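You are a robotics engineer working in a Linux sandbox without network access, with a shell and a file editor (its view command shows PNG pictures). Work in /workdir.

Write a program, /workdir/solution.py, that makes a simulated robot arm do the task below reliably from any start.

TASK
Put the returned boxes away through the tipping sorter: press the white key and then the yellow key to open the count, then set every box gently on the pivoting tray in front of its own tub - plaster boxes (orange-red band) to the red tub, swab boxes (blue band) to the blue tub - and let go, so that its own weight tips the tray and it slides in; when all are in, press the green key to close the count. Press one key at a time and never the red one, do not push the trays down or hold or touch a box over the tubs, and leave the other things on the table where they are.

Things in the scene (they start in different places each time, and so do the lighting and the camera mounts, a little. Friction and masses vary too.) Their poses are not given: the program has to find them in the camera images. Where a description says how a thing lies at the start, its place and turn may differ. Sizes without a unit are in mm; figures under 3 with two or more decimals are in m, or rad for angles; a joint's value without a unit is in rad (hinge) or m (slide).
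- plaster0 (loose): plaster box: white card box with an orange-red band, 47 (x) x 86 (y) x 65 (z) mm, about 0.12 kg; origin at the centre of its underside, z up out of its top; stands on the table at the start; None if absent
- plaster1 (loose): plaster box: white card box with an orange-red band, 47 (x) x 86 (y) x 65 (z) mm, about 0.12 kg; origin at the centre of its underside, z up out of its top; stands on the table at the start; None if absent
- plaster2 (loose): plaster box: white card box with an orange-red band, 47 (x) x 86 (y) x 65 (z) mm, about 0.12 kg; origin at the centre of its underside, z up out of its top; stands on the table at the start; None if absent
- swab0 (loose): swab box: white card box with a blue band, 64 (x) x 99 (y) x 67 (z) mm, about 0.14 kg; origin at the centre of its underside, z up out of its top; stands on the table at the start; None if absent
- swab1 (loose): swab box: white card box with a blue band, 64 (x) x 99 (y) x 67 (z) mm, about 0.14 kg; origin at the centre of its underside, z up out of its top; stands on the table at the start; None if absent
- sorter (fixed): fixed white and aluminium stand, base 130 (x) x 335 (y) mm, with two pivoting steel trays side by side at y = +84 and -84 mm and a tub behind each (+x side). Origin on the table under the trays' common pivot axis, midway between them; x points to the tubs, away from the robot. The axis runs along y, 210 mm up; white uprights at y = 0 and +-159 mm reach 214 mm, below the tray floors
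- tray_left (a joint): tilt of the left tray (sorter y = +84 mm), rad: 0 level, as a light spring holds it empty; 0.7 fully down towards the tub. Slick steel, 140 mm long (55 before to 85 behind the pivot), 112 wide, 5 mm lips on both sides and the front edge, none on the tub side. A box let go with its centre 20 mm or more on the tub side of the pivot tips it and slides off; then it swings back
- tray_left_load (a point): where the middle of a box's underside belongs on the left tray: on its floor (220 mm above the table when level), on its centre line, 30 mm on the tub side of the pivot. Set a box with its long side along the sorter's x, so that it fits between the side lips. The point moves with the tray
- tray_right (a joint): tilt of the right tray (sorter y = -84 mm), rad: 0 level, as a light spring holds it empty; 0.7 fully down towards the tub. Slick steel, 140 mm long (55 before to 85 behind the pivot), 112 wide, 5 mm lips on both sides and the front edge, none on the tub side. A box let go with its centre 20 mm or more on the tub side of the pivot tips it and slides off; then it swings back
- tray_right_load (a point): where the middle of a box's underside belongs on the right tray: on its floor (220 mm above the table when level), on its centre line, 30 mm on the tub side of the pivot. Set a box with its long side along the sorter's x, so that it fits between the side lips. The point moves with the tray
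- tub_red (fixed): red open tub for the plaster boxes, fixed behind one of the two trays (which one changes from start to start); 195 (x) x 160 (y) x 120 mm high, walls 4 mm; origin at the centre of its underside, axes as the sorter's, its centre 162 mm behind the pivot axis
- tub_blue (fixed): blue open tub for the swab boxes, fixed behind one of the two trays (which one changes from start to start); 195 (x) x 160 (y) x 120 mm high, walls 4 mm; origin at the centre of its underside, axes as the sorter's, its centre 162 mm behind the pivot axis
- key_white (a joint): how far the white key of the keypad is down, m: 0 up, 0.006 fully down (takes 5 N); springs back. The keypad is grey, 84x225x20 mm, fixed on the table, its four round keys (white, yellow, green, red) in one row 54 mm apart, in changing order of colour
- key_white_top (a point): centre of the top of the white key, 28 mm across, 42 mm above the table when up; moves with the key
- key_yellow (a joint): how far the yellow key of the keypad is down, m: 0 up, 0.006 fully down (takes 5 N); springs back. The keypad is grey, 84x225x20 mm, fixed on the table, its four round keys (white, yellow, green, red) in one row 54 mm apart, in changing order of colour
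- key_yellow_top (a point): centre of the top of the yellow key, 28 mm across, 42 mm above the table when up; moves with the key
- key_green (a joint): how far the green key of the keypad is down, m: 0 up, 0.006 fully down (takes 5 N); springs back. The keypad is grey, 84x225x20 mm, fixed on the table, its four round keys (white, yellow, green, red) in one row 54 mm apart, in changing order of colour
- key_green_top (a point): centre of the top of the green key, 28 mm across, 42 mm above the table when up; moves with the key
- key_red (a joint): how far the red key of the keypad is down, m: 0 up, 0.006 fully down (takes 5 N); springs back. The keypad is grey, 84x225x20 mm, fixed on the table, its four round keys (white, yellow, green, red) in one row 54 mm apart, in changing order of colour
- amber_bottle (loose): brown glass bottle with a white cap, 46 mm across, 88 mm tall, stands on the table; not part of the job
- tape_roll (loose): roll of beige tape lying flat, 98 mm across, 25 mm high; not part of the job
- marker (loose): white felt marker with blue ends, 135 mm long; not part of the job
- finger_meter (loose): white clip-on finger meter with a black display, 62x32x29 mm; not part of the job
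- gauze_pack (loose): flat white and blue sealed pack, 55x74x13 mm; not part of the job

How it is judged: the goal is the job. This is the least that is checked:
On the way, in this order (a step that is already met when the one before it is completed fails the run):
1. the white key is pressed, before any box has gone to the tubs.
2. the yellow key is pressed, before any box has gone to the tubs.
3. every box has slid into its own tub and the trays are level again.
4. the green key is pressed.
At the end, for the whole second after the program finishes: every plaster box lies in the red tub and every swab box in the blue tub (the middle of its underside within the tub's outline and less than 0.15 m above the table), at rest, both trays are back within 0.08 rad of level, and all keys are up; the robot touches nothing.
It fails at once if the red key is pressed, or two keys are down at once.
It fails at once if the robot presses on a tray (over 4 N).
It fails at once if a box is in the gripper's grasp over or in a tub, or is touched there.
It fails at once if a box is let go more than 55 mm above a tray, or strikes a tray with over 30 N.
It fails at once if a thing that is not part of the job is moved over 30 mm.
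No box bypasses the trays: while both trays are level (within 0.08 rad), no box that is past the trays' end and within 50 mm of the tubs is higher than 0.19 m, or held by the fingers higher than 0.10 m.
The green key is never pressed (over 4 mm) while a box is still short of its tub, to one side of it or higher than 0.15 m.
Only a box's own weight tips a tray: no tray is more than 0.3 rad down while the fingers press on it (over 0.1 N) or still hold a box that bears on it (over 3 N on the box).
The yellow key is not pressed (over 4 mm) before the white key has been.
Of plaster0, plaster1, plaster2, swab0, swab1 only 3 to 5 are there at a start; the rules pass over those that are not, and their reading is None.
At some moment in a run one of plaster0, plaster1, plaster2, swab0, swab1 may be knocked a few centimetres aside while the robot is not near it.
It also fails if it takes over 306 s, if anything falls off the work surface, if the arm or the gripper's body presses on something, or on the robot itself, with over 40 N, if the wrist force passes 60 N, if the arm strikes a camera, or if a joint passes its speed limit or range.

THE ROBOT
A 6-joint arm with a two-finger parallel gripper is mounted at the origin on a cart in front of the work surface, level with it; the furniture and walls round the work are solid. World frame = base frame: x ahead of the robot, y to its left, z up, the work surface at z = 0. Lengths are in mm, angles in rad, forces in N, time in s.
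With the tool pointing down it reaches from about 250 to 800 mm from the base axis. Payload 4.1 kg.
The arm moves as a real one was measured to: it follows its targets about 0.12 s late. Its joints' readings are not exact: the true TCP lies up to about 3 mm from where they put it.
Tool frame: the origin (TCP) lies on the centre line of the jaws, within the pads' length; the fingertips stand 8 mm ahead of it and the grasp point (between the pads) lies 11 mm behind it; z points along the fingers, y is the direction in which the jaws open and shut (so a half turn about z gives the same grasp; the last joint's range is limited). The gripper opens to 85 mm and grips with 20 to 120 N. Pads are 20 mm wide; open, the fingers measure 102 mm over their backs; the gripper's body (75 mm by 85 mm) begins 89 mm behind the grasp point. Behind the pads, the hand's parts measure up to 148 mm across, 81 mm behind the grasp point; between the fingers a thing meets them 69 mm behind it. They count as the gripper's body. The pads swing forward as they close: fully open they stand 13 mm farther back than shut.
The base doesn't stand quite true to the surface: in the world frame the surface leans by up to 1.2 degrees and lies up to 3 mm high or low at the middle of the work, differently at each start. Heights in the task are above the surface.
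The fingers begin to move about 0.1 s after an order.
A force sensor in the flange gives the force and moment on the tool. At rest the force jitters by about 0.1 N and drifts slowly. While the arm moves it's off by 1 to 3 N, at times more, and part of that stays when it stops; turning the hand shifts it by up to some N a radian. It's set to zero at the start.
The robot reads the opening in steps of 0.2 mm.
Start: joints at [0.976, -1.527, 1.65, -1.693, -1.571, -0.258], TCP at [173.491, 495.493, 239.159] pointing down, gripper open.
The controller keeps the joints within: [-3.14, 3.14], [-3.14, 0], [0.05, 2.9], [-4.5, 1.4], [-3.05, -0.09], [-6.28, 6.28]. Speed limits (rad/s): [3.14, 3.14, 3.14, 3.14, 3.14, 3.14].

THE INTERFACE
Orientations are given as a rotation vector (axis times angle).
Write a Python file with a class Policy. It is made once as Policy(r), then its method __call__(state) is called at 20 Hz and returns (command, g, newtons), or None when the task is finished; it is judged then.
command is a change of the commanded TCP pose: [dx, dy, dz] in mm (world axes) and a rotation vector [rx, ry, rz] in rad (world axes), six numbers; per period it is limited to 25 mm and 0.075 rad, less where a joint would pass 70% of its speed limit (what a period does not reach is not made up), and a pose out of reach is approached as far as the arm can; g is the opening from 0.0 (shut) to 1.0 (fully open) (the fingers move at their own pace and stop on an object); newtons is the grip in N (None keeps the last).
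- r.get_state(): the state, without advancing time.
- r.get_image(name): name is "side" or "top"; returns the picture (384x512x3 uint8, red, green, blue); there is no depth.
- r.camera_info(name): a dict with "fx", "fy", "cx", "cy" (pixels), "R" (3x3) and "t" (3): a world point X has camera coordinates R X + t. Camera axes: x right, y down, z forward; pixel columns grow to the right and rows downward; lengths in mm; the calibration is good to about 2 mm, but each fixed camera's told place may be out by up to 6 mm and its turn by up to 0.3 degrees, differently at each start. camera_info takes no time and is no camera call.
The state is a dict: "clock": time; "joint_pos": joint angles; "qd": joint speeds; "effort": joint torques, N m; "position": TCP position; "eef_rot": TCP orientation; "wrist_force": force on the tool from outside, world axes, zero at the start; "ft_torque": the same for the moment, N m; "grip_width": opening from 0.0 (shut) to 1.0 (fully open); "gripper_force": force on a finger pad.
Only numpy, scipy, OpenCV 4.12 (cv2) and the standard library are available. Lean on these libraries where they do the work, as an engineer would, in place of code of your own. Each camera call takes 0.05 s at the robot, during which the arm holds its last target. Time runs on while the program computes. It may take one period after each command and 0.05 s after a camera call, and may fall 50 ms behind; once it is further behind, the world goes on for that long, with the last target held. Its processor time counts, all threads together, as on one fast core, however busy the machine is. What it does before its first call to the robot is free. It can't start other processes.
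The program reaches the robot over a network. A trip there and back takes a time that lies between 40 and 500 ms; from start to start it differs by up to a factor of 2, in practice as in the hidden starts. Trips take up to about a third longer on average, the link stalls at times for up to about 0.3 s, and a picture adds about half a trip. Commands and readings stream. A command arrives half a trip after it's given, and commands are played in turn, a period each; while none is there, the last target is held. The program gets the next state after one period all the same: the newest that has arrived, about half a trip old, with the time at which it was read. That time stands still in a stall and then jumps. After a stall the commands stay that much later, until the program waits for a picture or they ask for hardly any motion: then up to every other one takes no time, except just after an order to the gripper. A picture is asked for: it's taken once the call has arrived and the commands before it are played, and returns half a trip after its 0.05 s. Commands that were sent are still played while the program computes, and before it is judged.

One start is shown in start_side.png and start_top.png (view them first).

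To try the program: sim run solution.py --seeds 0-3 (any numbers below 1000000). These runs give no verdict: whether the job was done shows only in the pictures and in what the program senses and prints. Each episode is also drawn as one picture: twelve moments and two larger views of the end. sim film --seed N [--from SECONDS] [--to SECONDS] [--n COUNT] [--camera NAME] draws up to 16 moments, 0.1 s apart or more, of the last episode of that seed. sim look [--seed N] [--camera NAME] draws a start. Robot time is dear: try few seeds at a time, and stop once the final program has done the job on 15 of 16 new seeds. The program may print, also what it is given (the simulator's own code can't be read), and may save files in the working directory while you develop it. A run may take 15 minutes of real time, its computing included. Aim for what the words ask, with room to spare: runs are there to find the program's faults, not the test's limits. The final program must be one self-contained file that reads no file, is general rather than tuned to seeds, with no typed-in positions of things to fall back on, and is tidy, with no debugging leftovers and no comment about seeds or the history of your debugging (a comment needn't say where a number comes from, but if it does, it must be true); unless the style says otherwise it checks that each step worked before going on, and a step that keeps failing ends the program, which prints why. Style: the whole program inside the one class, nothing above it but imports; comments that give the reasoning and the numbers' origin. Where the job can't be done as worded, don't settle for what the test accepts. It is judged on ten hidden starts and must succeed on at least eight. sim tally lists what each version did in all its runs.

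View /workdir/start_side.png

View /workdir/start_top.png

```bash
cd /workdir; ls -la; sim --help; sim run --help; sim look --help; sim film --help; python3 -c "import sys,numpy,scipy,cv2;print(sys.version,numpy.__version__,scipy.__version__)"; nproc
```

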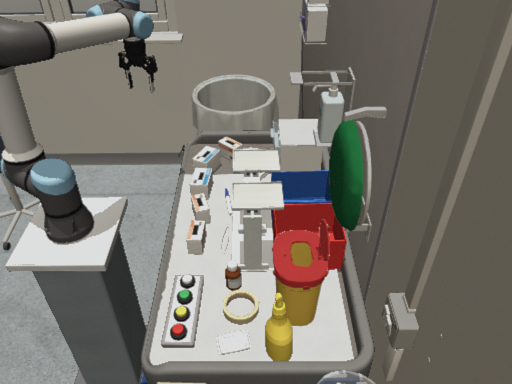

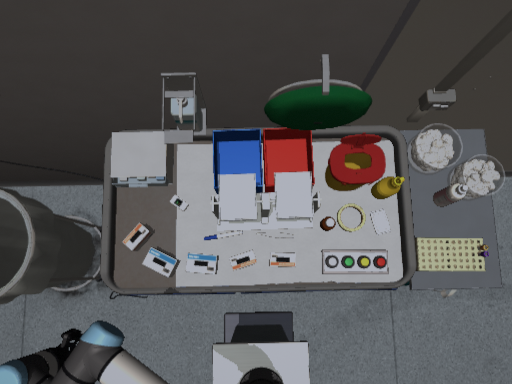

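```text
total 476
drwxr-xr-x  3 agent agent   4096 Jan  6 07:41 .
drwxr-xr-x 23 root  root    4096 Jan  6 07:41 ..
drwxr-xr-x  2 agent agent   4096 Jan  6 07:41 pics
-rw-r--r--  1 agent agent 247229 Jan  1  1970 start_side.png
-rw-r--r--  1 agent agent 224849 Jan  1  1970 start_top.png
usage: sim [-h] {run,look,film,tally} ...

positional arguments:
  {run,look,film,tally}

options:
  -h, --help            show this help message and exit
usage: sim run [-h] [--seeds SEEDS] [--film] program

positional arguments:
  program

options:
  -h, --help     show this help message and exit
  --seeds SEEDS
  --film
usage: sim look [-h] [--seed SEED] [--camera CAMERA]

options:
  -h, --help       show this help message and exit
  --seed SEED
  --camera CAMERA
usage: sim film [-h] [--seed SEED] [--from START] [--to STOP] [--n N]
                [--camera CAMERA]

options:
  -h, --help       show this help message and exit
  --seed SEED
  --from START
  --to STOP
  --n N
  --camera CAMERA
3.13.15 (main, Aug  5 2026, 12:25:43) [GCC 15.3.0] 2.3.5 1.16.1
4
```

```bash
cd /workdir; mkdir -p d; cat > probe.py <<'E'
import numpy as np, cv2, pickle, os, time
class Policy:
    def __init__(s,r):
        s.r=r; s.n=0
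    def __call__(s,st):
        r=s.r
        d={'st':st}
        for n in('top','side'):
            d[n]=r.get_image(n); d[n+'_i']=r.camera_info(n)
            print(n,d[n+'_i'], r.get_state()['clock'])
        d['top2']=r.get_image('top')
        print(st)
        k=int(time.time()*1000)
        pickle.dump(d,open(f'/workdir/d/p{k}.pkl','wb')); print(k)
        return None
E
sim run probe.py --seeds 0-1; ls d pics; for s in 2 3; do sim look --seed $s --camera top; done; ls pics
```

```text
seed 0: ran (1.77 s)
  peaks (forces smoothed over 0.04 s; joint_speed as a share of its limit): {'wrist_N': 0.02, 'joint_speed': 0.0}
  printed:
    top {'fx': 415.16035053922394, 'fy': 415.16035053922394, 'cx': 257.38140749694736, 'cy': 200.86314474950726, 'R': array([[ 0.00262089, -0.99995649, -0.00895284],
           [-0.98860545, -0.00124346, -0.15052479],
           [ 0.15050711,  0.00924533, -0.9885657 ]]), 't': array([   8.36749853,  607.93217357, 1373.05670769])} 0.125
    side {'fx': 449.4051963991844, 'fy': 449.4051963991844, 'cx': 249.35105793751342, 'cy': 194.60365856218516, 'R': array([[ 9.99818308e-01, -2.36729106e-04, -1.90603125e-02],
           [-1.50039079e-02, -6.26525976e-01, -7.79256109e-01],
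           [-1.17573083e-02,  7.79400504e-01, -6.26415693e-01]]), 't': array([-568.89120429,  115.42228505, 1443.34205177])} 0.2833
    {'clock': 0.0, 'joint_pos': array([ 0.975876, -1.527108,  1.64964 , -1.693188, -1.5708  , -0.258144]), 'qd': array([ 0.00137469, -0.00067745, -0.00253739, -0.00081616, -0.0019359 ,
           -0.0001545 ]), 'effort': array([-1.29926950e-02, -2.52792567e+01, -2.29110966e+01, -2.51854106e+00,
           -1.82790375e-02,  7.93149057e-03]), 'position': array([173.49278559, 495.47330698, 239.1420024 ]), 'eef_rot': array([ 2.56227801e+00,  1.81769208e+00, -2.04352929e-04]), 'wrist_force': array([0., 0., 0.]), 'ft_torque': array([-3.58394091e-05, -5.04271936e-04,  3.05039338e-04]), 'gripper_force': 0.0, 'grip_width': 0.9992037470725995}
    1799221395398
seed 1: ran (1.73 s)
  peaks (forces smoothed over 0.04 s; joint_speed as a share of its limit): {'wrist_N': 0.02, 'joint_speed': 0.0}
  printed:
    top {'fx': 415.16035053922394, 'fy': 415.16035053922394, 'cx': 257.38140749694736, 'cy': 200.86314474950726, 'R': array([[-0.01908376, -0.99980171,  0.00568815],
           [-0.99374297,  0.0183413 , -0.1101749 ],
           [ 0.11004872, -0.00775511, -0.99389594]]), 't': array([   3.19803396,  573.95851209, 1389.64545687])} 0.125
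    side {'fx': 449.4051963991844, 'fy': 449.4051963991844, 'cx': 249.35105793751342, 'cy': 194.60365856218516, 'R': array([[ 0.99941796,  0.02222848, -0.02587714],
           [-0.00482446, -0.65883695, -0.7522703 ],
           [-0.03377064,  0.75195729, -0.65834624]]), 't': array([-571.8910144 ,   84.85236243, 1468.51649284])} 0.2667
    {'clock': 0.0, 'joint_pos': array([ 0.9759  , -1.527084,  1.649604, -1.693212, -1.570788, -0.258084]), 'qd': array([-0.00064945,  0.00040075, -0.00236996,  0.00015971,  0.00203771,
            0.00220902]), 'effort': array([-4.84834732e-01, -2.45187012e+01, -2.29821055e+01, -2.54831166e+00,
           -7.54619355e-03,  1.84013609e-02]), 'position': array([173.49000389, 495.4973682 , 239.14982422]), 'eef_rot': array([ 2.56233020e+00,  1.81765977e+00, -1.58026933e-04]), 'wrist_force': array([0., 0., 0.]), 'ft_torque': array([0.0058448 , 0.00389631, 0.00220238]), 'gripper_force': 0.0, 'grip_width': 0.9992037470725995}
    1799221395432
2 run
d:
p1799221395398.pkl
p1799221395432.pkl

pics:
picture: /workdir/pics/look_1.png
picture: /workdir/pics/look_2.png
look_1.png
look_2.png
```

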